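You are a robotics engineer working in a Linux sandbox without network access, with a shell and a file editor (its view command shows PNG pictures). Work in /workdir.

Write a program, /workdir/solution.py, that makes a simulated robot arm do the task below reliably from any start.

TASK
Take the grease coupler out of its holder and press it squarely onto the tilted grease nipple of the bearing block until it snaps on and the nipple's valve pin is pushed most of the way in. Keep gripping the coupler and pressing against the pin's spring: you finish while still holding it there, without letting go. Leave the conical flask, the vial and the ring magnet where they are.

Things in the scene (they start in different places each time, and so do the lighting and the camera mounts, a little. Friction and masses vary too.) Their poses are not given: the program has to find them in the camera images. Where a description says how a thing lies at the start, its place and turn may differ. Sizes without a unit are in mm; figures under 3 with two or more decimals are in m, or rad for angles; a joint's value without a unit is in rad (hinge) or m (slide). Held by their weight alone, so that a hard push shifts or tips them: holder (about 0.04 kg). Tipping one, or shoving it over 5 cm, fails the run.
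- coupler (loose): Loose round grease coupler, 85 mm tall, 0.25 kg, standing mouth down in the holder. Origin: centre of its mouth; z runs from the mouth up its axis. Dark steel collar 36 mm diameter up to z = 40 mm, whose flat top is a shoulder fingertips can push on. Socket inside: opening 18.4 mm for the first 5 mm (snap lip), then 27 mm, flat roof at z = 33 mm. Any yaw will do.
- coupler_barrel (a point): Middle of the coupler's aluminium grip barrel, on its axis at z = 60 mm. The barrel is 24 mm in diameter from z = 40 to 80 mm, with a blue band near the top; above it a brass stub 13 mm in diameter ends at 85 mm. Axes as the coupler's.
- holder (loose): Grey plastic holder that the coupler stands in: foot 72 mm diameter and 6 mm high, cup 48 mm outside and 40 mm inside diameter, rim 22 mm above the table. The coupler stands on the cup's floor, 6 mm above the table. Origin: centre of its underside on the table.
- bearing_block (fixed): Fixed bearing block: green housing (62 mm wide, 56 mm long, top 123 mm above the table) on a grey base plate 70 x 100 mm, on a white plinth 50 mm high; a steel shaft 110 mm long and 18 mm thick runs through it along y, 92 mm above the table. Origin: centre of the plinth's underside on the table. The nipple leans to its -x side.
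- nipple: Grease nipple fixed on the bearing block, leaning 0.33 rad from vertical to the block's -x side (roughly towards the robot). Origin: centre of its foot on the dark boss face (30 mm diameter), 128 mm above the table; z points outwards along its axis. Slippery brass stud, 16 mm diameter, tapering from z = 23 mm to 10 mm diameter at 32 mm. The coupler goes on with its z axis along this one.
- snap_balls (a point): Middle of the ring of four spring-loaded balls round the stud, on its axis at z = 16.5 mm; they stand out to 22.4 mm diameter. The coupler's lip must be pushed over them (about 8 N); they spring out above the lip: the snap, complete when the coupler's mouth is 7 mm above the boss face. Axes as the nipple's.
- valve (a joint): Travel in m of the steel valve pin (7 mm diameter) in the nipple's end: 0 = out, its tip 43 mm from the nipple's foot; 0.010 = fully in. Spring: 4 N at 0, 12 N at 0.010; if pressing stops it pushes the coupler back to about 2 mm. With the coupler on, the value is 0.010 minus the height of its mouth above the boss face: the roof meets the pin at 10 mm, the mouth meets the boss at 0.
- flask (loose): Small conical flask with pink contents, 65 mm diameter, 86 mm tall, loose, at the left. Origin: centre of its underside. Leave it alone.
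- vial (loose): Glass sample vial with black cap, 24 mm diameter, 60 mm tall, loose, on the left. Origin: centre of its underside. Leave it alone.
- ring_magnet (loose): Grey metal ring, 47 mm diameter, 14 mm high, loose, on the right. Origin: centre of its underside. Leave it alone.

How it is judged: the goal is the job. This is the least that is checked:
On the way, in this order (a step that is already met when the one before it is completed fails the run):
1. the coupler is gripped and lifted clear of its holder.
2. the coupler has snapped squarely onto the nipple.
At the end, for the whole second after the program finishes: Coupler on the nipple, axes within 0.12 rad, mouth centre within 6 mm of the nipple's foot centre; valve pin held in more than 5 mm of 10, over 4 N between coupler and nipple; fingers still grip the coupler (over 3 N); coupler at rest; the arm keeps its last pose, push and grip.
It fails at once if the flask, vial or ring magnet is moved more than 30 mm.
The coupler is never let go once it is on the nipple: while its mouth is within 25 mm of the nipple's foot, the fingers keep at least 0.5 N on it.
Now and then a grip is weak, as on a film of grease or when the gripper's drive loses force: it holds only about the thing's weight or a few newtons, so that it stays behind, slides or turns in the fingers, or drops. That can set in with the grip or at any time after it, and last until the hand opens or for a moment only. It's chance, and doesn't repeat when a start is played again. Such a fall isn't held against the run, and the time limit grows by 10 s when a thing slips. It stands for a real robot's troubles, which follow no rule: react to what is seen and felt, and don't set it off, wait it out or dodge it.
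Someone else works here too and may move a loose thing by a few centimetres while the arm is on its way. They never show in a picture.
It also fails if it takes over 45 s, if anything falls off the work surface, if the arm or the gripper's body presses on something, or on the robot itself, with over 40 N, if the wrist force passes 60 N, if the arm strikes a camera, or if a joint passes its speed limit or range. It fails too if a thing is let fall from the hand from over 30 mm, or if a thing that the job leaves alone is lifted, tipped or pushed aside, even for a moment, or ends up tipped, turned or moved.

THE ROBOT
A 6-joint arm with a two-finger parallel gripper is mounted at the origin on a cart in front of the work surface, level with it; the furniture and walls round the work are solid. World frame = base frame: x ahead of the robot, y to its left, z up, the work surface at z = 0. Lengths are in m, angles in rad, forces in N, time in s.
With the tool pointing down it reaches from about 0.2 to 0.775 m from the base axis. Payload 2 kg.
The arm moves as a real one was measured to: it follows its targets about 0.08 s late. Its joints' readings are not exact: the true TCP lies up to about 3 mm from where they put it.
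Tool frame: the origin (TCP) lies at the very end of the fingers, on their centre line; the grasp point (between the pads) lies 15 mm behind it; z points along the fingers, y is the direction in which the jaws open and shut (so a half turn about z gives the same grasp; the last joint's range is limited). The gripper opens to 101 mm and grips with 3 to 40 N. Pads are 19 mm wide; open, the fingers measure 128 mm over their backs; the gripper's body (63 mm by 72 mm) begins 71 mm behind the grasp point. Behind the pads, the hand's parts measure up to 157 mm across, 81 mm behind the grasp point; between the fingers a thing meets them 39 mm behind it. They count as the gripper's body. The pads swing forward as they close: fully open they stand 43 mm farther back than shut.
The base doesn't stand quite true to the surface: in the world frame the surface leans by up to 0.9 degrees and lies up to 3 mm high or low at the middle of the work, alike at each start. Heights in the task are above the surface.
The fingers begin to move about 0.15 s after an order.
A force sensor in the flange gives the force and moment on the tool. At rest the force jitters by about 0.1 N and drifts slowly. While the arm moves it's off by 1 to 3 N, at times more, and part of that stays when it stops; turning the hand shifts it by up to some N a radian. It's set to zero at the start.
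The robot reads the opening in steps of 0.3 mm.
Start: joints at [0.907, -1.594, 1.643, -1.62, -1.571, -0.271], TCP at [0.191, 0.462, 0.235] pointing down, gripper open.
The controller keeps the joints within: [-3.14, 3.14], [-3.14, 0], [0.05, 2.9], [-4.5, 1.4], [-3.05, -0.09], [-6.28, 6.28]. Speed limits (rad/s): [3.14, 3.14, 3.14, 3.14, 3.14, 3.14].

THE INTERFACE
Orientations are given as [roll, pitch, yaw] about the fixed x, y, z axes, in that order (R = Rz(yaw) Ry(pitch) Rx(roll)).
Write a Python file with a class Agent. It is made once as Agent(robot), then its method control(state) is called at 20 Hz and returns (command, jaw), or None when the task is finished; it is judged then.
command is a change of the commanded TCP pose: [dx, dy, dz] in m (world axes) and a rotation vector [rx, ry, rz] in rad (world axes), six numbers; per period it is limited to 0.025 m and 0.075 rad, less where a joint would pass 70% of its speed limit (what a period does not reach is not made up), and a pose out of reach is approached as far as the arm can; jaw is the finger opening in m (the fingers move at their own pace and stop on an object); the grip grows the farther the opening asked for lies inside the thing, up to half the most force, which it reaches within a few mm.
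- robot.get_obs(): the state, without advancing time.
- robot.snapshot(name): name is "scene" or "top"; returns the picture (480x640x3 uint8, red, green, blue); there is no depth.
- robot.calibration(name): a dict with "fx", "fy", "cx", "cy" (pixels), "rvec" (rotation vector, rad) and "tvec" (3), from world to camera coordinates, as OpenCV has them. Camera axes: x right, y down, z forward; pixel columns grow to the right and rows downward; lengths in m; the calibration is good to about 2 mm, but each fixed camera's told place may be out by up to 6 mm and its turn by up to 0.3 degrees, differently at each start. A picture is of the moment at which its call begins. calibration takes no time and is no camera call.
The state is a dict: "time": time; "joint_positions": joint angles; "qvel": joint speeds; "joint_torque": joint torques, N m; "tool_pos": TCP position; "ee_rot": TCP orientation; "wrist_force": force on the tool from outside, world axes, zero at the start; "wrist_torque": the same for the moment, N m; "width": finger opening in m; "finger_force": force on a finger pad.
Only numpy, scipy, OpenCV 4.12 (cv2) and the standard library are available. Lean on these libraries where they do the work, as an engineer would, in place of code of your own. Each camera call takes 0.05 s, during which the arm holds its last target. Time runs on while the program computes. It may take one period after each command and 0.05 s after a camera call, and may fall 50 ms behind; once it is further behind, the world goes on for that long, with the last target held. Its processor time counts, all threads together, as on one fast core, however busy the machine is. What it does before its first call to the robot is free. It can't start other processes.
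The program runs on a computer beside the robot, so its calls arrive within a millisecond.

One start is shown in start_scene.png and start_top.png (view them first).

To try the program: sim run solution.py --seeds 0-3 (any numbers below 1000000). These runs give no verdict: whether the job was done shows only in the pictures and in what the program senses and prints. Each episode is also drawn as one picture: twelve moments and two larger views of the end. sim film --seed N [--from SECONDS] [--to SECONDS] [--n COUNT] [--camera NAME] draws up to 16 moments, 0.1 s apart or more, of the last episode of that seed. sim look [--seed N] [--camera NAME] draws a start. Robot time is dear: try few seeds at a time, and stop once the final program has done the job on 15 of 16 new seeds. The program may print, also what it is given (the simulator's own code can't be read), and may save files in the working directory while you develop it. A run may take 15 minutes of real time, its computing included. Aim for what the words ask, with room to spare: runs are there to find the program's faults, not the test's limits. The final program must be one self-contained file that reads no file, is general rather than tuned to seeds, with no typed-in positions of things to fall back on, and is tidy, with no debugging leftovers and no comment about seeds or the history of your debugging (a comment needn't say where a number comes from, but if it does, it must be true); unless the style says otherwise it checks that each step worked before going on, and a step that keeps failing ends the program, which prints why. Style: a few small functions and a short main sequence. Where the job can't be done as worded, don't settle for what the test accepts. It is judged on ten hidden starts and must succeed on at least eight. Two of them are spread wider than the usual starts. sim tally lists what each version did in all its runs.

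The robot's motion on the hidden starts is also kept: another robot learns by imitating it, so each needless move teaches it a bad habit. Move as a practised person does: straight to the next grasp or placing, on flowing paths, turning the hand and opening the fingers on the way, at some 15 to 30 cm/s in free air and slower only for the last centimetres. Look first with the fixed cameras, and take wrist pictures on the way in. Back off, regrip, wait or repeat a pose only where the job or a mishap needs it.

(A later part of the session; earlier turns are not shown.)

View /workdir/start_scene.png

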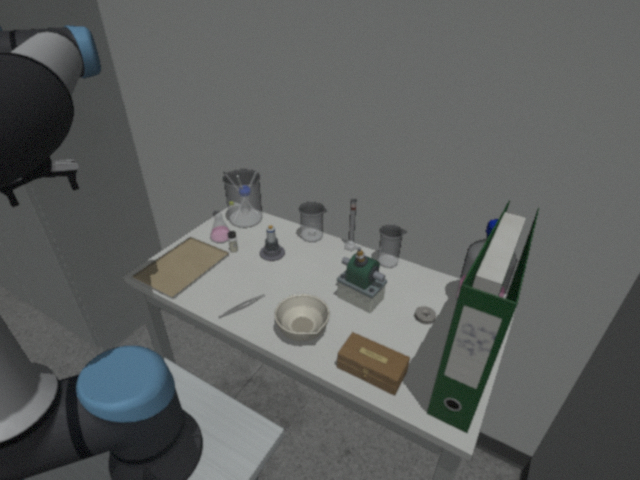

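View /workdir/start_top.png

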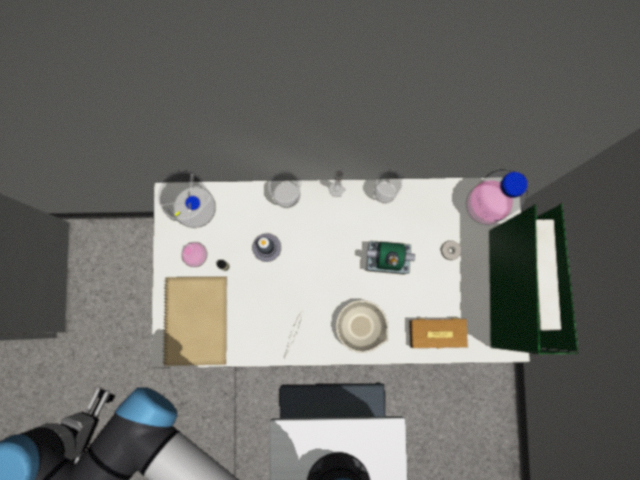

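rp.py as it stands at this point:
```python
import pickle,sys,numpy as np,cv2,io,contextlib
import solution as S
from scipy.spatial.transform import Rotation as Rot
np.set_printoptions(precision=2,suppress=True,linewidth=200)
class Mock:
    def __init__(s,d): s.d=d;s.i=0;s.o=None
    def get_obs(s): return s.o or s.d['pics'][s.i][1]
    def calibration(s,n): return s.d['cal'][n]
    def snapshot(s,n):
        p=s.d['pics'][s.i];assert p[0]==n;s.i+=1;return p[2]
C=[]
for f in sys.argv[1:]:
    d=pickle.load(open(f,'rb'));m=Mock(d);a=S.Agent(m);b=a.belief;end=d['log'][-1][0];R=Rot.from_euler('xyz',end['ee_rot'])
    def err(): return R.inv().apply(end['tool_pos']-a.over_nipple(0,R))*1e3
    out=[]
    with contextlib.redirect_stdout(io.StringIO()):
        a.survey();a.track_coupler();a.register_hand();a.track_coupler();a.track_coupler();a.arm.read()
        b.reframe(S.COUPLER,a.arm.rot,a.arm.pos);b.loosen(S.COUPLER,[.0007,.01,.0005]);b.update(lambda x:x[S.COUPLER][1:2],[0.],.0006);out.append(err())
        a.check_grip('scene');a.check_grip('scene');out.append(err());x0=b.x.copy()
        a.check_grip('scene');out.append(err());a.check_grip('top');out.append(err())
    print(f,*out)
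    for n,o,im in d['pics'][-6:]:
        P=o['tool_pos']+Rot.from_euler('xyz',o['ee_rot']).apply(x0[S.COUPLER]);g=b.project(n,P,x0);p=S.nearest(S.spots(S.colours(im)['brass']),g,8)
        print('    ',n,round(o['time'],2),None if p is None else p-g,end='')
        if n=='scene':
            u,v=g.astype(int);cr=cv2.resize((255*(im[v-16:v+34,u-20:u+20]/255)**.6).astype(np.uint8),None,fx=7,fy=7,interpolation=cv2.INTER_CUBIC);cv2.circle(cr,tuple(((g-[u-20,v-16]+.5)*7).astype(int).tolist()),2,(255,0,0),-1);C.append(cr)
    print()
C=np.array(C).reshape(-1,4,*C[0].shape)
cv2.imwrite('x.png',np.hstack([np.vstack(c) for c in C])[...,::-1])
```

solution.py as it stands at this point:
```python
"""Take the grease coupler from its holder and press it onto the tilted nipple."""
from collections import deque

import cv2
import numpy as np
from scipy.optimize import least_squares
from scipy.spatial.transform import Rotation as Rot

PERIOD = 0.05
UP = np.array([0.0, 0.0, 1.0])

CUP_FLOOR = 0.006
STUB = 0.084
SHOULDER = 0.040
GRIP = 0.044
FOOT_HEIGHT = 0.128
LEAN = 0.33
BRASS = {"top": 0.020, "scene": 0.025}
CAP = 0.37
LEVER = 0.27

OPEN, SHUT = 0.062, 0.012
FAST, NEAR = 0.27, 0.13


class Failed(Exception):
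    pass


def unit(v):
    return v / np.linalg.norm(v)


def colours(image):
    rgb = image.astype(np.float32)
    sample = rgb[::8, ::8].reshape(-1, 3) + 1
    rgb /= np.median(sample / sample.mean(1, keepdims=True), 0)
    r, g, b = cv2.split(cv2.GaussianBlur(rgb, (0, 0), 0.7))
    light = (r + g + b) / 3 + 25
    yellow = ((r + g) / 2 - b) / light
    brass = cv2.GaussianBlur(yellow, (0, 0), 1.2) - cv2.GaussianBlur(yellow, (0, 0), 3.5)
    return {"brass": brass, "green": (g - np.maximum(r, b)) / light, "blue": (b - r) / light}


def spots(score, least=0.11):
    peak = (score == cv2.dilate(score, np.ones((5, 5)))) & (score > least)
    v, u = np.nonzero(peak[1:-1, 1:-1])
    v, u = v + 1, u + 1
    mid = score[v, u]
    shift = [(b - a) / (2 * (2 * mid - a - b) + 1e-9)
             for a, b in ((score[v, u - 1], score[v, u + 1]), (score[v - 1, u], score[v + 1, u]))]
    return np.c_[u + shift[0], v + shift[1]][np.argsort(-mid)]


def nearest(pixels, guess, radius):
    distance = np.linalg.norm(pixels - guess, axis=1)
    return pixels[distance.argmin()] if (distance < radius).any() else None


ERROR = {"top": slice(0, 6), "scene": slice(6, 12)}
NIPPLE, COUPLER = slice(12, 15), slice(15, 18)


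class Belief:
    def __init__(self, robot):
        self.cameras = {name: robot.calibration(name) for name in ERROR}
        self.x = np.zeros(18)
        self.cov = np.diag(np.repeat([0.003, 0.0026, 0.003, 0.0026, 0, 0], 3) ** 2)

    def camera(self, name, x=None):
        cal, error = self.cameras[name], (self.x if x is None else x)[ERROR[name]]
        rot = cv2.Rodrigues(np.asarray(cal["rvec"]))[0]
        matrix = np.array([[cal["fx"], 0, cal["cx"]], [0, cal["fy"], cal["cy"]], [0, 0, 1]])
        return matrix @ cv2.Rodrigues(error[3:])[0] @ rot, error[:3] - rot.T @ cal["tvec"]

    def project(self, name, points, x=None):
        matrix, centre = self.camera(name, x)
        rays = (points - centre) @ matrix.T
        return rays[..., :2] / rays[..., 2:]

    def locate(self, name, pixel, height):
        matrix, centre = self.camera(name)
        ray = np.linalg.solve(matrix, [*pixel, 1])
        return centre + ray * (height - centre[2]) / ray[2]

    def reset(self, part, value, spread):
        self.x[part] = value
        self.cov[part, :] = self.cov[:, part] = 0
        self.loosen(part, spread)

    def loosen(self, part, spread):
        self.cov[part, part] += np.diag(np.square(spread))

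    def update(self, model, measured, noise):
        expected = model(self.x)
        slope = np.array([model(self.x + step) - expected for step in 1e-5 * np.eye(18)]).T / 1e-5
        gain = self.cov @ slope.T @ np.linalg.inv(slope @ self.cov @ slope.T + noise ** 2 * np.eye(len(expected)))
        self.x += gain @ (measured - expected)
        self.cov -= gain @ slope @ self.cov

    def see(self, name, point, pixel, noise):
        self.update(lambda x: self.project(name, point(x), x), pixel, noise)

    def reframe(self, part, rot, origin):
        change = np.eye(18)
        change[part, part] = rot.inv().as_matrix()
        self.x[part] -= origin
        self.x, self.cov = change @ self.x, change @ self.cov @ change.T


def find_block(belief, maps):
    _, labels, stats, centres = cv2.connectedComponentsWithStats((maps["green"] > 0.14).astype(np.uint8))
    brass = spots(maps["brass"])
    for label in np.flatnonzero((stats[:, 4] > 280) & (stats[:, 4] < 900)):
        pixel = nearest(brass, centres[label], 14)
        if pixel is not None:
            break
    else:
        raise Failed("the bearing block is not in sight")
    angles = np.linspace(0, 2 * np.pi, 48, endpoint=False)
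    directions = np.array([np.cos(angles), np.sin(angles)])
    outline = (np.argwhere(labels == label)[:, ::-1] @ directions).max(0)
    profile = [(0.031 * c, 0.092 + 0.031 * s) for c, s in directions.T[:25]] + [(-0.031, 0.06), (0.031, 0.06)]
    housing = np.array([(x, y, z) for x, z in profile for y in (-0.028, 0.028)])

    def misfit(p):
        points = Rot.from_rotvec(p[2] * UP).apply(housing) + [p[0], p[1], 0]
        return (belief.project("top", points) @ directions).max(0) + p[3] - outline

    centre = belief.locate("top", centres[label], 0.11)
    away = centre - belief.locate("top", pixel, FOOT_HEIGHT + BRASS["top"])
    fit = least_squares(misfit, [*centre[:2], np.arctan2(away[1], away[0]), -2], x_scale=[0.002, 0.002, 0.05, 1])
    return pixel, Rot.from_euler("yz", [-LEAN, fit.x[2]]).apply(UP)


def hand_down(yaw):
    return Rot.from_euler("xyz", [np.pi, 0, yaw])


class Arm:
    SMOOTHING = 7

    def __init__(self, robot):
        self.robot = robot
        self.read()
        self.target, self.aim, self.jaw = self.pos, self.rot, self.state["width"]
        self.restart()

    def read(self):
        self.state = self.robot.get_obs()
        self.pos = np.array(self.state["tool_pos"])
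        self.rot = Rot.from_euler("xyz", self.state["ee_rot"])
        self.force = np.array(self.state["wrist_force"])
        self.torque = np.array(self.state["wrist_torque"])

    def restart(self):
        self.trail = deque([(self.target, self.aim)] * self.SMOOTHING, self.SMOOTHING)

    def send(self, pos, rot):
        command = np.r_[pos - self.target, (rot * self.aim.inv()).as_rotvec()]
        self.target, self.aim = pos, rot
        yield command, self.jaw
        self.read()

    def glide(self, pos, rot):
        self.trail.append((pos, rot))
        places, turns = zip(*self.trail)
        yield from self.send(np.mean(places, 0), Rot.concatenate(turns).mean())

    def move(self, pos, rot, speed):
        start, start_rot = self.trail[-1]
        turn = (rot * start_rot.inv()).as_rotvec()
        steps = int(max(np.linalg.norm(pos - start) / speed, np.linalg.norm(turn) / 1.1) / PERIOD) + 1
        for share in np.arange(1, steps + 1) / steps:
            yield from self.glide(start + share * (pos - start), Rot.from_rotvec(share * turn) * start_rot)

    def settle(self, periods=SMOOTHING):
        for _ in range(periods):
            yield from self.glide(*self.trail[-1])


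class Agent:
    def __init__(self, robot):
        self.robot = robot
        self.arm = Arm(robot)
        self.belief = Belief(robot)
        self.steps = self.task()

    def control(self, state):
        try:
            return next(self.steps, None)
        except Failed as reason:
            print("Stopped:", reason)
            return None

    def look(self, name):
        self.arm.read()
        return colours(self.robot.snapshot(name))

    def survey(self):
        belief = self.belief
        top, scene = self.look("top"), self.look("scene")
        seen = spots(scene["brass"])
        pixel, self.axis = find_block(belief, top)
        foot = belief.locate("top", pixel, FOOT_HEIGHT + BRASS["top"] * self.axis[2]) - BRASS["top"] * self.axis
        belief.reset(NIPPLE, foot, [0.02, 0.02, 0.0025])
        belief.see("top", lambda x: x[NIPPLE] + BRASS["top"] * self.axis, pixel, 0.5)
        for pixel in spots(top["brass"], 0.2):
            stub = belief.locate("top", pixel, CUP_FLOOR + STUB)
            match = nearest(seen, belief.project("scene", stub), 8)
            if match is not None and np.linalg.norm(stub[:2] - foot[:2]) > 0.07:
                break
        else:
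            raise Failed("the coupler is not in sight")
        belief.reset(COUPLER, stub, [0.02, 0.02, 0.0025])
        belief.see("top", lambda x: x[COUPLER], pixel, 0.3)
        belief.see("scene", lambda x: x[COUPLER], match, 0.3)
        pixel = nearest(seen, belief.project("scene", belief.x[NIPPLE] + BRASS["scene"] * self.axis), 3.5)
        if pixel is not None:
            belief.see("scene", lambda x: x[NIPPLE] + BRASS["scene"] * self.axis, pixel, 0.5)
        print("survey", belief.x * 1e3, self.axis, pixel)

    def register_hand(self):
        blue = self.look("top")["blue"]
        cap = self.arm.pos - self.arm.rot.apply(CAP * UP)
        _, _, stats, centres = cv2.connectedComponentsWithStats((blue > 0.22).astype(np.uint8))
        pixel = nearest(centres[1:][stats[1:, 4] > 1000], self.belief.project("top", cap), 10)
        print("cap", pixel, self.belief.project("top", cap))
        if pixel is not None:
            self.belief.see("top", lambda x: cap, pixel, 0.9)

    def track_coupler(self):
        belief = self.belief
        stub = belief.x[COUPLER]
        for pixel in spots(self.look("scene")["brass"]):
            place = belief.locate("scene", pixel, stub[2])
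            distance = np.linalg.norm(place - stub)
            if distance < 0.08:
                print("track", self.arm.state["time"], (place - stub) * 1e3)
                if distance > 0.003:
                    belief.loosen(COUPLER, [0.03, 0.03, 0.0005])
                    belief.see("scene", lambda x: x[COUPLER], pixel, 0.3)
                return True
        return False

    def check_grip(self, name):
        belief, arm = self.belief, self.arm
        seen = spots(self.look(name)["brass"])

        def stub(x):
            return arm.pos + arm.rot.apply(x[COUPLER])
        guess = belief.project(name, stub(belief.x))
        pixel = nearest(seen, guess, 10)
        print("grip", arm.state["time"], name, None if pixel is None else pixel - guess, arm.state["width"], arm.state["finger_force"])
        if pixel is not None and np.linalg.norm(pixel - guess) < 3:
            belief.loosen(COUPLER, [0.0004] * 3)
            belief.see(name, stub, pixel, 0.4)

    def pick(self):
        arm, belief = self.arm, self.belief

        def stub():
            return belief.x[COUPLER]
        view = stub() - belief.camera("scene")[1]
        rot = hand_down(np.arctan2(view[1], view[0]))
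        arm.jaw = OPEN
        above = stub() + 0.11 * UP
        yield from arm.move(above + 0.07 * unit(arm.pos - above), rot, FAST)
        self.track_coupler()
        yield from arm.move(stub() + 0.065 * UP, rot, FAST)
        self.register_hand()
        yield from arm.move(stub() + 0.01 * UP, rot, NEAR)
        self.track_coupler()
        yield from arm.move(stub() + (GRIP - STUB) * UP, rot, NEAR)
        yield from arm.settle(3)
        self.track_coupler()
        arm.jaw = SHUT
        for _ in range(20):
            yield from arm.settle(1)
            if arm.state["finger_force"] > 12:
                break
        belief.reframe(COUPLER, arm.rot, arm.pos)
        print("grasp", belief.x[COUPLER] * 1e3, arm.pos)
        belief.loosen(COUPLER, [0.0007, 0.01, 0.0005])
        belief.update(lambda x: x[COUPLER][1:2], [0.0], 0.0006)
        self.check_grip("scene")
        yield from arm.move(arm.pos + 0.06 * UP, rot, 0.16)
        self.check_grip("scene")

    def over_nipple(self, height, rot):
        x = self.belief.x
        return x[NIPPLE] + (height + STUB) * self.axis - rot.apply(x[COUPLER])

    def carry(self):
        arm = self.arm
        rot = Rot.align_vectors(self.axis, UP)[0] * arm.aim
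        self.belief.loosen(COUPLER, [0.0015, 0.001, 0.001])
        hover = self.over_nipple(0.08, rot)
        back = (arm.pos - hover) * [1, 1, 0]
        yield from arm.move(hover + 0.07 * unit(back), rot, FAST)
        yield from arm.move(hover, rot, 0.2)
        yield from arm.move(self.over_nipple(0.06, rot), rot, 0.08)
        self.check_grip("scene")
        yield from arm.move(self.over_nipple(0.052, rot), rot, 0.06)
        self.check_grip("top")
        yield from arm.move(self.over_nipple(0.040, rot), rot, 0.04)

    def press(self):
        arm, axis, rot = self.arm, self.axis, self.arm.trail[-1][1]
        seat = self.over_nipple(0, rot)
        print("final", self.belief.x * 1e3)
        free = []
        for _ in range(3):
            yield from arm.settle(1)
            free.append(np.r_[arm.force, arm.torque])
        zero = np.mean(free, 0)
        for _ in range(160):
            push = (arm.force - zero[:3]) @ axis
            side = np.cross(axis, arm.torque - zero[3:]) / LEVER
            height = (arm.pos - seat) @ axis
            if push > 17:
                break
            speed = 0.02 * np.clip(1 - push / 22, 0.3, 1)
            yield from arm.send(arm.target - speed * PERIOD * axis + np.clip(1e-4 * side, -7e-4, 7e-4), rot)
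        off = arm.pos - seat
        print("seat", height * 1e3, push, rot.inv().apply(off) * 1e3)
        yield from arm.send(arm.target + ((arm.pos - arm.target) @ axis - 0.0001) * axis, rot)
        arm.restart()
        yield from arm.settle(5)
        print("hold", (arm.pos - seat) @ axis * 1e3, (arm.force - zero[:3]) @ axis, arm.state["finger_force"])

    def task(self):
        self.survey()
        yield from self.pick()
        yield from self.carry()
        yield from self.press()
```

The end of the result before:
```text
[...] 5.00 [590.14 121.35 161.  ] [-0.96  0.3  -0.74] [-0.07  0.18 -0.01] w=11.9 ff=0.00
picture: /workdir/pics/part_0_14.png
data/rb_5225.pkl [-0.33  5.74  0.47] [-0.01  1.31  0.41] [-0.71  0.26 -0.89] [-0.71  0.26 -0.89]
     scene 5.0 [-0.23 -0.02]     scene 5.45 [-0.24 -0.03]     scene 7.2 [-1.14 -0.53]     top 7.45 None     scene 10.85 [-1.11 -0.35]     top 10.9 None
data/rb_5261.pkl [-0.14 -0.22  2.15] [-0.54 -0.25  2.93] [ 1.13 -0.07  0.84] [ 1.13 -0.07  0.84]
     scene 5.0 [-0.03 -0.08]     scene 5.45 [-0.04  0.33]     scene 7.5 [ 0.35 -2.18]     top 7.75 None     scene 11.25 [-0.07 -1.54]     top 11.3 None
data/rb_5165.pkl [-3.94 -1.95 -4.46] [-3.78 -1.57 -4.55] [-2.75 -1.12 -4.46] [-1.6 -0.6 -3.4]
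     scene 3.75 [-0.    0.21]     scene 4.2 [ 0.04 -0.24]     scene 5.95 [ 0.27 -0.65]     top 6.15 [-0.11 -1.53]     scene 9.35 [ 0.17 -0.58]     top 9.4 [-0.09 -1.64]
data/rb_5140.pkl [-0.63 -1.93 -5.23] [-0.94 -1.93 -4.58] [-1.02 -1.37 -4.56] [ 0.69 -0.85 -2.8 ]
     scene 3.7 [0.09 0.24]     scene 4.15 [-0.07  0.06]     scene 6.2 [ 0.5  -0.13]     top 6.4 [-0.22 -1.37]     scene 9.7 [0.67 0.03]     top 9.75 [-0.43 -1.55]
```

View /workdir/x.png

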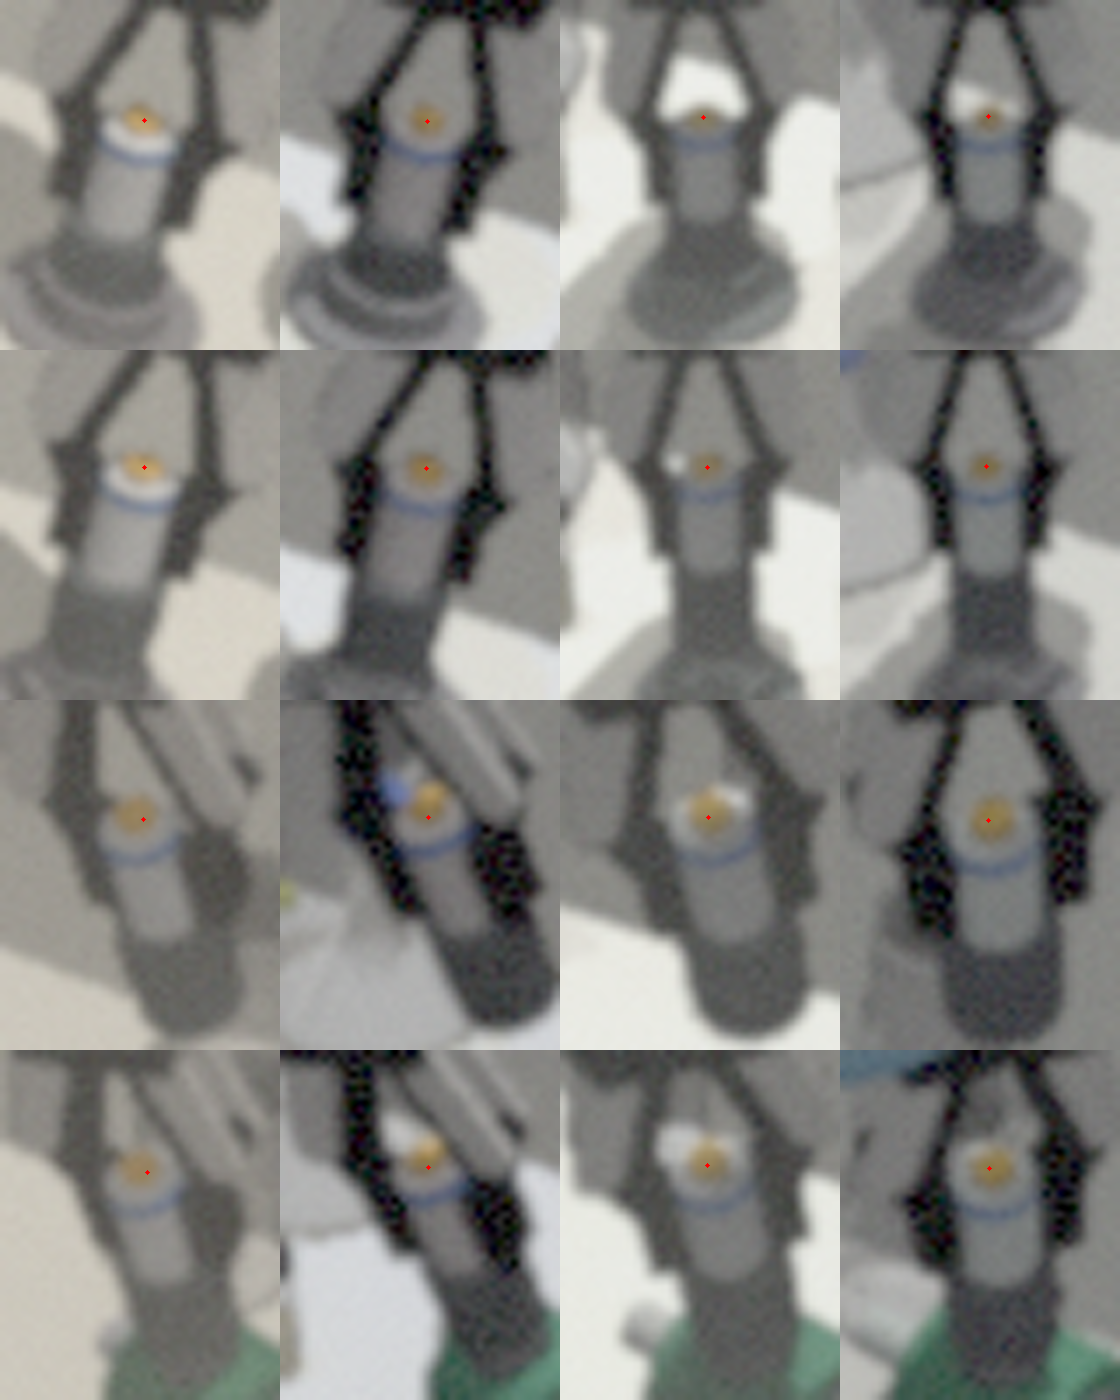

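```bash
cd /workdir; cat > cal.py <<'E'
import pickle,sys,glob,numpy as np,cv2,io,contextlib
import solution as S
from scipy.spatial.transform import Rotation as Rot
np.set_printoptions(precision=2,suppress=True,linewidth=200)
exec(open('rp.py').read().split('C=[]')[0].split('np.set_printoptions')[1].split('\n',1)[1])
A=[];Y=[]
for f in sorted(glob.glob('data/r[ab]_*')):
    if 'b_5410' in f: continue
    d=pickle.load(open(f,'rb'));m=Mock(d);a=S.Agent(m);b=a.belief;end=d['log'][-1][0];R=Rot.from_euler('xyz',end['ee_rot'])
    with contextlib.redirect_stdout(io.StringIO()):
        a.survey();a.track_coupler();blue=a.look('top')['blue'];cp,cr=a.arm.pos,a.arm.rot;a.track_coupler();a.track_coupler();a.arm.read()
        b.reframe(S.COUPLER,a.arm.rot,a.arm.pos);b.loosen(S.COUPLER,[.0007,.01,.0005]);b.update(lambda x:x[S.COUPLER][1:2],[0.],.0006)
        a.check_grip('scene');a.check_grip('scene');b.loosen(S.COUPLER,[.001]*3);a.check_grip('scene');a.check_grip('top')
        b.update(lambda x:x[S.NIPPLE]+.0846*a.axis-R.apply(x[S.COUPLER]),end['tool_pos'],.0007)
    cap=cp-cr.apply(.37*S.UP);_,_,st,ce=cv2.connectedComponentsWithStats((blue>.22).astype(np.uint8));p=S.nearest(ce[1:][st[1:,4]>1000],b.project('top',cap),10)
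    e=(b.locate('top',p,cap[2])-cap)[:2]*1e3;v=cap-b.camera('top')[1];v=v[:2]/-v[2]
    st=[]
    for n,o,im in d['pics'][:-2]:
        if n=='scene' and o['time']>3.6 and o['finger_force']>5:
            g=b.project(n,o['tool_pos']+Rot.from_euler('xyz',o['ee_rot']).apply(b.x[S.COUPLER])).round().astype(int);st.append(S.colours(im)['brass'][g[1]-3:g[1]+4,g[0]-3:g[0]+4].max())
    print(f,v,e,'gx',b.x[S.COUPLER]*1e3,'N',b.x[S.NIPPLE]*1e3,np.array(st));A+=[[v[0],1,0],[v[1],0,1]];Y+=list(e)
k=np.linalg.lstsq(A,Y,rcond=None)[0];print(k,np.std(Y),np.std(Y-np.array(A)@k))
E
python3 cal.py; cp solution.py v1.py
```

```text
data/ra_5053.pkl [0.09 0.03] [-2.32 -0.38] gx [ -3.19  -0.29 -39.57] N [ 492.69 -204.92  129.21] [0.2  0.21 0.29]
data/ra_5199.pkl [0.22 0.04] [0.66 1.49] gx [  4.04   0.42 -39.72] N [ 570.38 -198.62  129.44] [0.15 0.2  0.3 ]
data/ra_5233.pkl [ 0.12 -0.23] [1.31 2.2 ] gx [  1.31  -0.47 -42.46] N [595.36 186.9  125.69] [0.24 0.26 0.29]
data/ra_5298.pkl [0.21 0.05] [-0.26 -0.03] gx [  0.09   0.09 -39.94] N [ 473.95 -194.77  129.6 ] [0.18 0.18 0.31]
data/ra_5407.pkl [ 0.19 -0.27] [2.49 1.81] gx [  4.18  -0.13 -41.2 ] N [577.1   55.12 127.11] [0.17 0.17 0.23]
data/ra_5429.pkl [ 0.13 -0.2 ] [-3.51  1.37] gx [ -3.02   0.09 -43.  ] N [573.97  51.17 125.85] [0.17 0.18 0.26]
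data/rb_5140.pkl [0.22 0.21] [0.44 1.56] gx [  1.24   0.48 -36.92] N [ 551.53 -207.68  129.66] [0.14 0.18 0.29]
data/rb_5165.pkl [0.2  0.13] [-2.69 -0.07] gx [  0.45   0.41 -38.37] N [ 478.09 -138.5   128.69] [0.11 0.15 0.25]
data/rb_5188.pkl [ 0.2  -0.17] [1.21 1.55] gx [  1.22  -0.46 -39.32] N [552.67 113.51 127.21] [0.17 0.17 0.26]
data/rb_5225.pkl [ 0.26 -0.31] [-1.02 -6.54] gx [ -1.89  -0.29 -40.48] N [501.47   6.81 127.01] [0.23 0.24 0.22]
data/rb_5261.pkl [ 0.31 -0.28] [3.69 0.51] gx [  4.21   0.14 -40.84] N [470.87  88.15 126.27] [0.23 0.25 0.31]
data/rb_5301.pkl [0.26 0.02] [-0.73 -0.27] gx [ -1.18  -0.04 -38.2 ] N [ 464.31 -140.72  128.3 ] [0.12 0.15 0.19]
data/rb_5327.pkl [ 0.18 -0.31] [ 1.51 -0.82] gx [  0.95  -0.2  -39.11] N [456.85 125.73 126.21] [0.16 0.16 0.29]
data/rb_5330.pkl [0.14 0.06] [2.6  3.12] gx [  4.9    0.34 -36.55] N [569.88 -35.21 128.05] [0.19 0.21 0.3 ]
data/rb_5416.pkl [ 0.1  -0.15] [-6.12  1.59] gx [ -4.27   0.01 -40.89] N [451.55 159.58 125.4 ] [0.28 0.27 0.28]
[ 5.44 -1.21  0.97] 2.3766230595931006 2.2504009444211386
```

```bash
cd /workdir; cat > solution.py <<'E'
"""Take the grease coupler from its holder and press it onto the tilted nipple.

The fixed cameras find the coupler's brass stub and the nipple. Their mounting errors are larger
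than the socket forgives, so a Kalman filter estimates those too, from pictures of the wrist and
of the stub in the hand. The last centimetres are guided by the wrist's force sensor.
"""
from collections import deque

import cv2
import numpy as np
from scipy.optimize import least_squares
from scipy.spatial.transform import Rotation as Rot

PERIOD = 0.05
UP = np.array([0.0, 0.0, 1.0])
ATTEMPTS = 4

# Geometry, m and rad.
STUB, SHOULDER = 0.084, 0.040           # above the coupler's mouth
COLLAR_RADIUS = 0.018
CUP_FLOOR = 0.006
FOOT_HEIGHT, LEAN = 0.128, 0.33
BRASS = {"top": 0.020, "scene": 0.025}  # where on the nipple's axis each camera sees its brass
CAP = 0.37                              # the wrist's blue cap, behind the TCP
LEVER = 0.27                            # force sensor to the coupler's mouth
PAD_SETBACK = 0.002                     # fingertips behind the TCP when round the barrel

OPEN, LOOSE, SHUT = 0.058, 0.027, 0.012  # finger openings
FAST, NEAR, TOUCH = 0.27, 0.13, 0.018    # speeds, m/s

# The filter's state: each camera's shift and turn, the nipple's foot and the coupler's stub.
CAMERA = {"top": slice(0, 6), "scene": slice(6, 12)}
NIPPLE, COUPLER = slice(12, 15), slice(15, 18)


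class Mishap(Exception):
    """A step went wrong in a way that another attempt may put right."""


class Failed(Exception):
    """The job cannot be finished."""


def unit(vector):
    return vector / np.linalg.norm(vector)


def flat(vector):
    return vector * [1, 1, 0]


def hand_pose(along, facing):
    """Orientation with the fingers exactly `along`, and the jaws square to `facing`."""
    return Rot.align_vectors([along, facing], [UP, [1, 0, 0]], weights=[np.inf, 1])[0]


# ---------------------------------------------------------------- seeing

class Picture:
    """A white-balanced image's colour maps and its small brass-coloured spots, strongest first."""

    def __init__(self, image):
        rgb = image.astype(np.float32)
        sample = rgb[::8, ::8].reshape(-1, 3) + 1
        rgb /= np.median(sample / sample.mean(1, keepdims=True), 0)
        r, g, b = cv2.split(cv2.GaussianBlur(rgb, (0, 0), 0.7))
        light = (r + g + b) / 3 + 15
        self.white = np.minimum(np.minimum(r, g), b)
        self.green = (g - np.maximum(r, b)) / light
        self.blue = (b - r) / light
        yellow = np.maximum((r + g) / 2 - b, 0) / light
        self.spots = peaks(cv2.GaussianBlur(yellow, (0, 0), 1.2) - cv2.GaussianBlur(yellow, (0, 0), 3.5), 0.075)


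def peaks(score, least):
    """Sub-pixel local maxima, strongest first."""
    is_peak = (score == cv2.dilate(score, np.ones((5, 5)))) & (score > least)
    v, u = np.argwhere(is_peak[1:-1, 1:-1]).T + 1
    mid = score[v, u]
    du, dv = [(b - a) / (2 * (2 * mid - a - b) + 1e-9)
              for a, b in ((score[v, u - 1], score[v, u + 1]), (score[v - 1, u], score[v + 1, u]))]
    return np.c_[u + du, v + dv][np.argsort(-mid)]


def nearest(pixels, guess, radius):
    distance = np.linalg.norm(pixels - guess, axis=1)
    return pixels[distance.argmin()] if (distance < radius).any() else None


def without(pixels, others):
    return pixels[(np.linalg.norm(pixels[:, None] - others, axis=2) > 2.5).all(1)]


class Belief:
    """Extended Kalman filter. The stub is kept in the world frame, or in the tool's while held."""

    def __init__(self, robot):
        self.cameras = {name: robot.calibration(name) for name in CAMERA}
        self.x = np.zeros(18)
        self.cov = np.diag(np.repeat([0.003, 0.0026, 0.003, 0.0026, 0, 0], 3) ** 2)

    def camera(self, name, x=None):
        """Matrix from world directions to homogeneous pixels, and the camera's place."""
        cal, error = self.cameras[name], (self.x if x is None else x)[CAMERA[name]]
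        rot = cv2.Rodrigues(np.asarray(cal["rvec"]))[0]
        lens = np.array([[cal["fx"], 0, cal["cx"]], [0, cal["fy"], cal["cy"]], [0, 0, 1]])
        return lens @ cv2.Rodrigues(error[3:])[0] @ rot, error[:3] - rot.T @ cal["tvec"]

    def project(self, name, points, x=None):
        matrix, centre = self.camera(name, x)
        rays = (points - centre) @ matrix.T
        return rays[..., :2] / rays[..., 2:]

    def locate(self, name, pixel, height):
        matrix, centre = self.camera(name)
        ray = np.linalg.solve(matrix, [*pixel, 1])
        return centre + ray * (height - centre[2]) / ray[2]

    def reset(self, part, value, spread):
        self.x[part] = value
        self.cov[part, :] = self.cov[:, part] = 0
        self.loosen(part, spread)

    def loosen(self, part, spread):
        self.cov[part, part] += np.diag(np.square(spread))

    def reframe(self, part, rot, origin):
        change = np.eye(18)
        change[part, part] = rot.inv().as_matrix()
        self.x[part] -= origin
        self.x, self.cov = change @ self.x, change @ self.cov @ change.T

    def update(self, model, measured, noise):
        expected = model(self.x)
        slope = np.array([model(self.x + step) - expected for step in 1e-5 * np.eye(18)]).T / 1e-5
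        spread = slope @ self.cov @ slope.T + noise ** 2 * np.eye(len(expected))
        gain = self.cov @ slope.T @ np.linalg.inv(spread)
        self.x = self.x + gain @ (measured - expected)
        self.cov = self.cov - gain @ slope @ self.cov

    def see(self, name, point, pixel, noise):
        self.update(lambda x: self.project(name, point(x), x), pixel, noise)


def housing_yaw(belief, pixels, brass):
    """Fit the outline of the block's housing to its green pixels in the top picture."""
    angles = np.linspace(0, 2 * np.pi, 48, endpoint=False)
    directions = np.array([np.cos(angles), np.sin(angles)])
    outline = (pixels @ directions).max(0)
    profile = [(0.031 * c, 0.092 + 0.031 * s) for c, s in directions.T[:25]] + [(-0.031, 0.06), (0.031, 0.06)]
    housing = np.array([(x, y, z) for x, z in profile for y in (-0.028, 0.028)])

    def misfit(guess):
        x, y, yaw, margin = guess
        points = Rot.from_rotvec(yaw * UP).apply(housing) + [x, y, 0]
        return (belief.project("top", points) @ directions).max(0) - margin - outline

    centre = belief.locate("top", pixels.mean(0), 0.11)
    away = centre - brass
    start = [centre[0], centre[1], np.arctan2(away[1], away[0]), 2]
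    return least_squares(misfit, start, x_scale=[0.002, 0.002, 0.05, 1]).x[2]


def find_nipple(belief, top):
    """Enter the brass spot on the green housing in the belief; returns the nipple's axis."""
    _, labels, stats, centres = cv2.connectedComponentsWithStats((top.green > 0.15).astype(np.uint8))
    areas = stats[:, cv2.CC_STAT_AREA]
    for label in np.flatnonzero((areas > 280) & (areas < 900)):
        on_housing = top.spots[np.linalg.norm(top.spots - centres[label], axis=1) < 14]
        if len(on_housing):
            brass = belief.locate("top", on_housing[0], FOOT_HEIGHT + BRASS["top"] * np.cos(LEAN))
            yaw = housing_yaw(belief, np.argwhere(labels == label)[:, ::-1], brass)
            axis = Rot.from_euler("yz", [-LEAN, yaw]).apply(UP)
            belief.reset(NIPPLE, brass - BRASS["top"] * axis, [0.02, 0.02, 0.0025])
            belief.see("top", lambda x: x[NIPPLE] + BRASS["top"] * axis, on_housing[0], 0.5)
            return axis
    raise Failed("the bearing block is not in sight")


def find_upright(belief, top_spots, scene_spots):
    """Enter the strongest spot that both cameras see at an upright stub's height in the belief."""
    for pixel in top_spots[:8]:
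        stub = belief.locate("top", pixel, CUP_FLOOR + STUB)
        match = nearest(scene_spots, belief.project("scene", stub), 8)
        if match is not None and np.linalg.norm(flat(stub - belief.x[NIPPLE])) > 0.06:
            belief.reset(COUPLER, stub, [0.02, 0.02, 0.0025])
            belief.see("top", lambda x: x[COUPLER], pixel, 0.3)
            belief.see("scene", lambda x: x[COUPLER], match, 0.3)
            return True
    return False


def find_lying(belief, top, before):
    """Stub and axis of a coupler on its side: a new brass spot with a new dark collar beside it."""
    darkening = cv2.GaussianBlur((top.white + 10) / (before.white + 10), (0, 0), 1.5)
    angles = np.linspace(0, 2 * np.pi, 120, endpoint=False)
    axes = np.c_[np.cos(angles), np.sin(angles), 0 * angles]
    collar = np.array([0.008 * UP - back * axes + side * np.cross(UP, axes)
                       for back in (0.052, 0.064, 0.076) for side in (-0.014, 0, 0.014)])
    for pixel in without(top.spots, before.spots)[:5]:
        stub = belief.locate("top", pixel, COLLAR_RADIUS)
        where = belief.project("top", stub + collar).astype(np.float32)
        shade = cv2.remap(darkening, where, None, cv2.INTER_LINEAR, borderValue=1).mean(0)
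        if shade.min() < 0.6:
            return stub + 0.0015 * -axes[shade.argmin()], axes[shade.argmin()]
    raise Failed("the dropped coupler is not in sight")


def free_place(belief, top, near, avoid):
    """The bare patch of table closest to `near` that keeps clear of the points in `avoid`."""
    bare = top.white > 0.8 * np.percentile(top.white, 93)
    room = cv2.distanceTransform(bare.astype(np.uint8), cv2.DIST_L2, 3)
    places = [belief.locate("top", 4 * pixel[::-1], 0) for pixel in np.argwhere(room[::4, ::4] > 20)]
    places = [p for p in places if np.linalg.norm(p) > 0.4 and all(np.linalg.norm(flat(p - q)) > 0.13 for q in avoid)]
    if not places:
        raise Failed("there is no free place to stand the coupler")
    return min(places, key=lambda place: np.linalg.norm(place - flat(near)))


# ---------------------------------------------------------------- moving

class Arm:
    """Motions are generators of one command per period.

    Straight moves are sent through a moving average, so that one flows into the next: a move
    returns while the hand is still some way from its end, and settle() lets the hand arrive.
    """

    SMOOTHING = 7

    def __init__(self, robot):
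        self.robot = robot
        self.read()
        self.target, self.aim, self.jaw = self.pos, self.rot, self.width
        self.trail = deque([(self.pos, self.rot)] * self.SMOOTHING, self.SMOOTHING)
        self.watch_grip = False

    def read(self):
        state = self.robot.get_obs()
        self.pos, self.rot = np.array(state["tool_pos"]), Rot.from_euler("xyz", state["ee_rot"])
        self.force, self.torque = np.array(state["wrist_force"]), np.array(state["wrist_torque"])
        self.width, self.grip = state["width"], state["finger_force"]

    def holds_barrel(self):
        return self.jaw == SHUT and 0.020 < self.width < 0.027

    def send(self, pos, rot):
        command = np.r_[pos - self.target, (rot * self.aim.inv()).as_rotvec()]
        self.target, self.aim = pos, rot
        yield command, self.jaw
        self.read()
        if self.watch_grip and not (self.holds_barrel() and self.grip > 10):
            raise Mishap("the grip gave way")

    def step(self, pos):
        """One period without smoothing, for moves guided by force."""
        self.trail.extend([(pos, self.aim)] * self.SMOOTHING)
        yield from self.send(pos, self.aim)

    def glide(self, pos, rot):
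        self.trail.append((pos, rot))
        places, turns = zip(*self.trail)
        yield from self.send(np.mean(places, 0), Rot.concatenate(turns).mean())

    def move(self, pos, rot, speed):
        start, start_rot = self.trail[-1]
        turn = (rot * start_rot.inv()).as_rotvec()
        steps = int(max(np.linalg.norm(pos - start) / speed, np.linalg.norm(turn) / 1.1) / PERIOD) + 1
        limit = max(18, np.linalg.norm(self.force) + 10)
        for share in np.arange(1, steps + 1) / steps:
            yield from self.glide(start + share * (pos - start), Rot.from_rotvec(share * turn) * start_rot)
            if np.linalg.norm(self.force) > limit:
                raise Mishap("the hand bumped into something")

    def settle(self, periods=SMOOTHING):
        for _ in range(periods):
            yield from self.glide(*self.trail[-1])

    def feel_down(self, lowest):
        """Sink until something carries the hand; False if nothing has by the height `lowest`."""
        free = self.force[2]
        while self.force[2] - free < 4.5:
            if self.pos[2] < lowest:
                return False
            yield from self.step(self.target - TOUCH * PERIOD * UP)
        return True

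    def squeeze(self):
        self.jaw = SHUT
        for _ in range(16):
            yield from self.settle(1)
            if self.grip > 14:
                break
        if not self.holds_barrel():
            raise Mishap("the fingers missed the barrel")

    def release(self):
        self.watch_grip, self.jaw = False, OPEN
        yield from self.settle(9)


# ---------------------------------------------------------------- the job

class Agent:
    def __init__(self, robot):
        self.robot = robot
        self.arm = Arm(robot)
        self.belief = Belief(robot)
        self.home = self.arm.pos
        self.in_hand = False
        self.steps = self.job()

    def control(self, state):
        try:
            return next(self.steps, None)
        except Failed as reason:
            print("Stopped:", reason)
            return None

    def job(self):
        self.survey()
        for attempt in range(ATTEMPTS):
            try:
                if attempt:
                    yield from self.recover()
                yield from self.reach()
                yield from self.grasp()
                yield from self.carry()
                yield from self.fit()
                return
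            except Mishap as reason:
                print("Mishap:", reason)
        raise Failed(f"all {ATTEMPTS} attempts went wrong")

    # Looking

    @property
    def stub(self):
        return self.belief.x[COUPLER].copy()

    def look(self, name):
        self.arm.read()
        return Picture(self.robot.snapshot(name))

    def facing_camera(self, axis, place):
        """Hand orientation down `axis` that shows the scene camera the stub between the fingers."""
        return hand_pose(-axis, flat(place - self.belief.camera("scene")[1]))

    def survey(self):
        belief = self.belief
        self.first_top, scene = self.look("top"), self.look("scene")
        self.axis = find_nipple(belief, self.first_top)
        if not find_upright(belief, self.first_top.spots, scene.spots):
            raise Failed("the coupler is not in sight")

        def brass(x):
            return x[NIPPLE] + BRASS["scene"] * self.axis
        pixel = nearest(scene.spots, belief.project("scene", brass(belief.x)), 3.5)
        if pixel is not None:
            belief.see("scene", brass, pixel, 0.5)
        self.clutter = without(scene.spots, belief.project("scene", self.stub))
        self.stand = flat(self.stub) + CUP_FLOOR * UP

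    def see_wrist(self):
        """Tie the top camera to the arm by the blue cap on the tool's axis."""
        blue = self.look("top").blue > 0.23
        cap = self.arm.pos - self.arm.rot.apply(CAP * UP)
        _, _, stats, centres = cv2.connectedComponentsWithStats(blue.astype(np.uint8))
        pixel = nearest(centres[stats[:, cv2.CC_STAT_AREA] > 1000], self.belief.project("top", cap), 10)
        if pixel is not None:
            self.belief.see("top", lambda x: cap, pixel, 1.4)

    def see_standing(self):
        """Follow the standing coupler; returns how far it has moved, 0 if it is hidden."""
        belief, before = self.belief, self.stub
        spots = without(self.look("scene").spots, self.clutter)
        guess = belief.project("scene", before)
        close = spots[np.linalg.norm(spots - guess, axis=1) < 35]
        if len(close) and nearest(close, guess, 1.5) is None:
            belief.loosen(COUPLER, [0.03, 0.03, 0.0005])
            belief.see("scene", lambda x: x[COUPLER], close[0], 0.3)
        return np.linalg.norm(self.stub - before)

    def see_held(self, name):
        """Check that the stub is still where it was in the hand, and refine that place."""
        arm, belief = self.arm, self.belief
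        spots = self.look(name).spots

        def stub(x):
            return arm.pos + arm.rot.apply(x[COUPLER])
        guess = belief.project(name, stub(belief.x))
        pixel = nearest(spots, guess, 3.5)
        if pixel is not None:
            belief.loosen(COUPLER, [0.0005] * 3)
            belief.see(name, stub, pixel, 0.4)
        elif name == "scene" and nearest(without(spots, self.clutter), guess, 14) is not None:
            raise Mishap("the coupler slid in the fingers")

    # Steps

    def reach(self):
        """Bring the open fingers down round the barrel, following the coupler if it is moved."""
        arm, rot = self.arm, self.facing_camera(UP, self.stub)
        arm.jaw = OPEN
        if np.linalg.norm(flat(arm.pos - self.stub)) > 0.1:
            above = self.stub + 0.12 * UP
            yield from arm.move(above + 0.07 * unit(flat(arm.pos - above)), rot, FAST)
            self.see_standing()
            yield from arm.move(self.stub + 0.065 * UP, rot, FAST)
            self.see_wrist()
        if np.linalg.norm(flat(arm.pos - self.stub)) > 0.008 or arm.pos[2] > self.stub[2]:
            for _ in range(3):
                yield from arm.move(self.stub + 0.01 * UP, rot, NEAR)
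                if self.see_standing() < 0.006:
                    break
        yield from arm.move(self.stub + (SHOULDER + 0.005 - STUB) * UP, rot, NEAR)
        if self.see_standing() > 0.006:
            raise Mishap("the coupler was moved")

    def grasp(self):
        """Set the fingertips on the shoulder, so that pressing needs no friction, and grip."""
        arm, belief = self.arm, self.belief
        arm.jaw = LOOSE
        yield from arm.settle()
        if not (yield from arm.feel_down(self.stub[2] + SHOULDER - STUB - 0.016)):
            raise Mishap("the fingertips missed the shoulder")
        yield from arm.step(arm.pos + 0.0003 * UP)
        yield from arm.squeeze()
        self.in_hand = arm.watch_grip = True
        self.stand = flat(arm.pos) + (arm.pos[2] + PAD_SETBACK - SHOULDER) * UP
        belief.reframe(COUPLER, arm.rot, arm.pos)
        belief.loosen(COUPLER, [0.0007, 0.01, 0.0005])
        belief.update(lambda x: x[COUPLER][1:], [0, SHOULDER - STUB - PAD_SETBACK], 0.0007)
        self.see_held("scene")

    def over_nipple(self, height, rot):
        """TCP position that puts the coupler's mouth on the nipple's axis, `height` from its foot."""
        return self.belief.x[NIPPLE] + (height + STUB) * self.axis - rot.apply(self.stub)

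    def carry(self):
        arm = self.arm
        yield from arm.move(arm.target + 0.06 * UP, arm.aim, 0.16)
        self.see_held("scene")
        self.belief.loosen(COUPLER, [0.0015, 0.001, 0.001])
        rot = self.facing_camera(self.axis, self.belief.x[NIPPLE])
        hover = self.over_nipple(0.08, rot)
        yield from arm.move(hover + 0.07 * unit(flat(arm.pos - hover)), rot, FAST)
        yield from arm.move(hover, rot, 0.2)
        yield from arm.move(self.over_nipple(0.060, rot), rot, 0.08)
        self.see_held("scene")
        yield from arm.move(self.over_nipple(0.051, rot), rot, 0.06)
        self.see_held("top")

    def push_home(self, seat, free):
        """Push along the axis, yielding sideways, up to a hard stop; returns the height left."""
        arm, axis = self.arm, self.axis
        for _ in range(200):
            height = (arm.pos - seat) @ axis
            push = (arm.force - free[:3]) @ axis
            side = np.cross(axis, arm.torque - free[3:]) / LEVER
            arm.watch_grip = height > 0.028  # further in, the coupler must not be let go
            if push > (24 if height > 0.013 else 16):
                return height
            if height < -0.012:
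                break
            speed = 0.022 * np.clip(1 - push / 22, 0.3, 1)
            yield from arm.step(arm.target - speed * PERIOD * axis + np.clip(1e-4 * side, -7e-4, 7e-4))
        raise Mishap("the coupler met no seat")

    def fit(self):
        """Snap the coupler on, feel the boss, and ease off so that it rests on the pin's spring."""
        arm, axis, rot = self.arm, self.axis, self.arm.trail[-1][1]
        for shift in [(0, 0), (1, 0), (-1, 0), (0, 1), (0, -1)]:
            seat = self.over_nipple(0, rot) + rot.apply([*shift, 0]) * 0.005
            if any(shift):
                yield from arm.move(seat + 0.046 * axis, rot, 0.04)
            yield from arm.move(seat + 0.038 * axis, rot, 0.04)
            free = []
            for _ in range(3):
                yield from arm.settle(1)
                free.append(np.r_[arm.force, arm.torque])
            free = np.mean(free, 0)
            height = yield from self.push_home(seat, free)
            if height < 0.013:
                break
            print("The coupler caught on the stud; trying a little to one side")
            yield from arm.step(arm.pos)
            yield from arm.move(arm.target + (0.048 - height) * axis, rot, 0.06)
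        else:
            raise Mishap("the socket would not go over the stud")
        yield from arm.step(arm.target + ((arm.pos - arm.target) @ axis - 0.0001) * axis)
        yield from arm.settle(5)
        push = (arm.force - free[:3]) @ axis
        if push < 7 or arm.grip < 3 or not arm.holds_barrel():
            raise Failed(f"the coupler is on, but pushed with {push:.1f} N and gripped with {arm.grip:.1f} N")
        print(f"Coupler seated and held against the pin with {push:.1f} N")

    # Recovering

    def recover(self):
        """End with the coupler standing at a known place and the hand open."""
        arm = self.arm
        arm.watch_grip = False
        yield from arm.step(arm.pos)
        if not self.in_hand:
            arm.jaw = OPEN
            yield from arm.move(flat(arm.pos) + max(arm.pos[2] + 0.02, 0.12) * UP, arm.aim, NEAR)
            yield from arm.settle(4)
            self.see_standing()
            return
        if np.linalg.norm(flat(arm.pos - self.stand)) < 0.005:
            yield from self.lower(arm.aim, (SHOULDER - PAD_SETBACK) * UP)
        else:
            if np.linalg.norm(arm.pos - self.belief.x[NIPPLE]) < 0.13:
                yield from arm.move(arm.pos + 0.045 * self.axis, arm.aim, NEAR)
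            yield from arm.settle(4)
            yield from self.stand_on_table(self.facing_camera(UP, arm.pos), (SHOULDER - PAD_SETBACK) * UP)
        while not self.seen_on_stand():
            yield from self.search()
        self.in_hand = False

    def lower(self, rot, hand):
        """Put the coupler on its stand and open; `hand` is the TCP's offset from the mouth."""
        arm = self.arm
        if arm.holds_barrel():
            slack = min(0.03, arm.pos[2] - self.stand[2] - hand[2])
            yield from arm.move(self.stand + hand + slack * UP, rot, NEAR)
            yield from arm.settle()
            yield from arm.feel_down(self.stand[2] + hand[2] - 0.006)
            yield from arm.step(arm.pos)
        yield from arm.release()

    def stand_on_table(self, rot, hand):
        arm = self.arm
        if arm.holds_barrel():
            self.stand = free_place(self.belief, self.first_top, arm.pos, [self.belief.x[NIPPLE], self.stand])
            yield from arm.move(flat(self.stand + hand) + arm.trail[-1][0][2] * UP, rot, 0.2)
        yield from self.lower(rot, hand)

    def seen_on_stand(self):
        belief, stub = self.belief, self.stand + STUB * UP
        pixel = nearest(self.look("scene").spots, belief.project("scene", stub), 5)
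        if pixel is not None:
            belief.reset(COUPLER, stub, [0.005, 0.005, 0.002])
            belief.see("scene", lambda x: x[COUPLER], pixel, 0.3)
        return pixel is not None

    def search(self):
        """Clear the cameras' view and find the dropped coupler; stand it up if it lies on its side."""
        arm, belief = self.arm, self.belief
        rot = self.facing_camera(UP, arm.pos)
        yield from arm.move(flat(arm.pos) + max(arm.pos[2], self.home[2]) * UP, rot, FAST)
        yield from arm.move(self.home, rot, FAST)
        yield from arm.settle()
        top, scene = self.look("top"), self.look("scene")
        if find_upright(belief, top.spots, without(scene.spots, self.clutter)):
            self.stand = self.stub - STUB * UP
        else:
            yield from self.stand_up(*find_lying(belief, top, self.first_top))

    def stand_up(self, stub, axis):
        """Grip the lying barrel aslant, turn the coupler mouth down and stand it on the table."""
        arm = self.arm
        along = -unit(UP + 0.84 * axis)
        rot = min((hand_pose(along, sign * axis) for sign in (1, -1)), key=lambda r: (r * arm.aim.inv()).magnitude())
        grip = flat(stub - 0.033 * axis) + 0.011 * UP
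        above = flat(grip - 0.06 * along) + self.home[2] * UP
        yield from arm.move(above, rot, FAST)
        yield from arm.move(grip - 0.06 * along, rot, FAST)
        yield from arm.move(grip, rot, 0.07)
        yield from arm.settle(4)
        yield from arm.squeeze()
        yield from arm.move(above, rot, 0.2)
        upright = Rot.align_vectors([UP, unit(flat(above))], [axis, along], weights=[np.inf, 1])[0]
        yield from self.stand_on_table(upright * rot, upright.apply(grip - stub + STUB * axis))
        yield from arm.move(arm.target - 0.07 * upright.apply(along), upright * rot, NEAR)
        yield from arm.move(self.stand + (STUB + 0.05) * UP, self.facing_camera(UP, self.stand), NEAR)
        yield from arm.settle()
E
cat > chk.py <<'E'
import pickle,glob,numpy as np,cv2,time
import solution as S, v1
from scipy.spatial.transform import Rotation as Rot
np.set_printoptions(precision=2,suppress=True,linewidth=200)
exec(open('rp.py').read().split('C=[]')[0].split('np.set_printoptions')[1].split('\n',1)[1])
sc=[];pk=S.peaks
def peaks(s,l): sc.append(s);return pk(s,l)
S.peaks=peaks
for f in sorted(glob.glob('data/r[ab]_*')):
    d=pickle.load(open(f,'rb'));m=Mock(d);a=S.Agent(m);t=time.process_time();a.survey();t=time.process_time()-t;b=a.belief
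    val=lambda s,p:s[int(round(p[1])),int(round(p[0]))]
    tv=[val(sc[-2],p) for p in a.first_top.spots[:9]];rank=np.linalg.norm(a.first_top.spots-b.project('top',a.stub),axis=1).argmin()
    out=[]
    for n,o,im in d['pics'][2:]:
        if n!='scene':continue
        P=S.Picture(im);g=b.project(n,o['tool_pos']+Rot.from_euler('xyz',o['ee_rot']).apply(d['x'][S.COUPLER]) if o['finger_force']>5 else a.stub)
        sp=S.without(P.spots,a.clutter);e=np.linalg.norm(sp-g,axis=1)
        out.append('/'.join('%.2f@%.0f'%(val(sc[-1],p),q) for p,q in zip(sp[e<35],e[e<35])))
    fp=S.free_place(b,a.first_top,np.array([.52,0,.2]),[b.x[S.NIPPLE],a.stand])
    print(f[5:],'%.3f'%t,'yaw %.3f d%.3f'%(np.arctan2(-a.axis[1],-a.axis[0]),np.linalg.norm(a.axis-d['axis'])),rank,np.array(tv[:4]),len(a.clutter),out,fp)
E
python3 chk.py
```

```text
ra_5053.pkl 0.039 yaw 0.332 d0.003 0 [0.41 0.37 0.32 0.17] 13 ['0.22@0', '0.20@0', '0.18@1', '0.19@1', '0.20@1', '0.31@1', '0.30@1'] [ 0.57 -0.05  0.  ]
ra_5199.pkl 0.030 yaw 0.061 d0.002 0 [0.37 0.35 0.27 0.17] 11 ['0.17@0', '0.17@0', '0.17@0', '', '0.19@5', '0.31@7', '0.31@7'] [0.52 0.   0.  ]
ra_5233.pkl 0.031 yaw -0.327 d0.003 0 [0.41 0.28 0.18 0.18] 12 ['0.28@0', '0.27@0', '0.24@0', '0.24@1', '0.26@1', '0.28@2', '0.27@2'] [ 0.52 -0.    0.  ]
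ra_5298.pkl 0.027 yaw -0.167 d0.007 0 [0.32 0.31 0.3  0.2 ] 18 ['0.22@0', '0.22@0', '0.18@0', '0.16@1', '0.16@0', '0.32@0', '0.32@0'] [ 0.49 -0.03  0.  ]
ra_5407.pkl 0.031 yaw -0.432 d0.001 0 [0.37 0.28 0.24 0.17] 6 ['0.25@0', '0.19@1', '0.17@0', '0.17@1', '0.17@1', '0.23@2', '0.22@1'] [ 0.48 -0.03  0.  ]
ra_5429.pkl 0.030 yaw -0.355 d0.001 0 [0.36 0.23 0.2  0.19] 7 ['0.23@0', '0.15@0', '0.15@0', '0.15@2', '0.16@2', '0.27@2', '0.24@2'] [ 0.46 -0.02  0.  ]
rb_5140.pkl 0.030 yaw -0.199 d0.003 0 [0.34 0.32 0.23 0.15] 12 ['0.18@0', '0.18@0', '0.18@0', '', '0.17@6', '0.30@7', '0.29@6'] [ 0.52 -0.    0.  ]
rb_5165.pkl 0.031 yaw -0.205 d0.000 0 [0.39 0.38 0.33 0.19] 7 ['0.16@0', '0.10@1', '0.10@1', '0.10@1', '0.14@1', '0.25@1', '0.23@1'] [ 0.52 -0.    0.  ]
rb_5188.pkl 0.027 yaw -0.144 d0.001 0 [0.29 0.28 0.17 0.15] 8 ['0.22@0', '0.22@0', '0.17@0', '0.17@0', '0.17@0', '0.27@1', '0.24@1'] [ 0.52 -0.01  0.  ]
rb_5225.pkl 0.028 yaw -0.239 d0.002 0 [0.38 0.32 0.23 0.16] 6 ['0.25@0', '0.25@0', '0.23@0', '0.22@1', '0.23@1', '0.22@1', '0.19@1'] [ 0.63 -0.02  0.  ]
rb_5261.pkl 0.027 yaw -0.439 d0.002 0 [0.31 0.28 0.21 0.15] 21 ['0.26@0', '0.21@0', '0.22@0', '0.23@1', '0.25@1', '0.29@1', '0.26@1'] [ 0.54 -0.02  0.  ]
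rb_5301.pkl 0.027 yaw -0.270 d0.002 1 [0.34 0.33 0.29 0.19] 16 ['0.18@0', '0.12@0', '0.12@0', '0.12@1', '0.15@1', '0.20@1', '0.26@0'] [0.5 0.  0. ]
rb_5327.pkl 0.031 yaw 0.185 d0.000 0 [0.31 0.27 0.26 0.21] 6 ['0.21@0', '0.15@0', '0.15@0', '0.15@1', '0.14@1', '0.24@1', '0.22@0'] [0.52 0.   0.  ]
rb_5330.pkl 0.032 yaw 0.211 d0.001 0 [0.36 0.33 0.25 0.19] 19 ['0.22@0', '0.22@0', '0.22@0', '0.19@1', '0.20@1', '0.32@1', '0.29@1'] [ 0.47 -0.12  0.  ]
rb_5410.pkl 0.029 yaw 0.285 d0.001 0 [0.39 0.36 0.3  0.17] 5 ['0.17@0', '0.11@0', '0.12@0', '0.11@3', '0.11@8', '0.16@1', ''] [0.55 0.06 0.  ]
rb_5416.pkl 0.029 yaw -0.402 d0.000 0 [0.42 0.28 0.18 0.17] 12 ['0.28@0', '0.28@0', '0.28@0', '0.28@2', '0.27@2', '0.28@2', '0.26@2'] [0.52 0.   0.  ]
```

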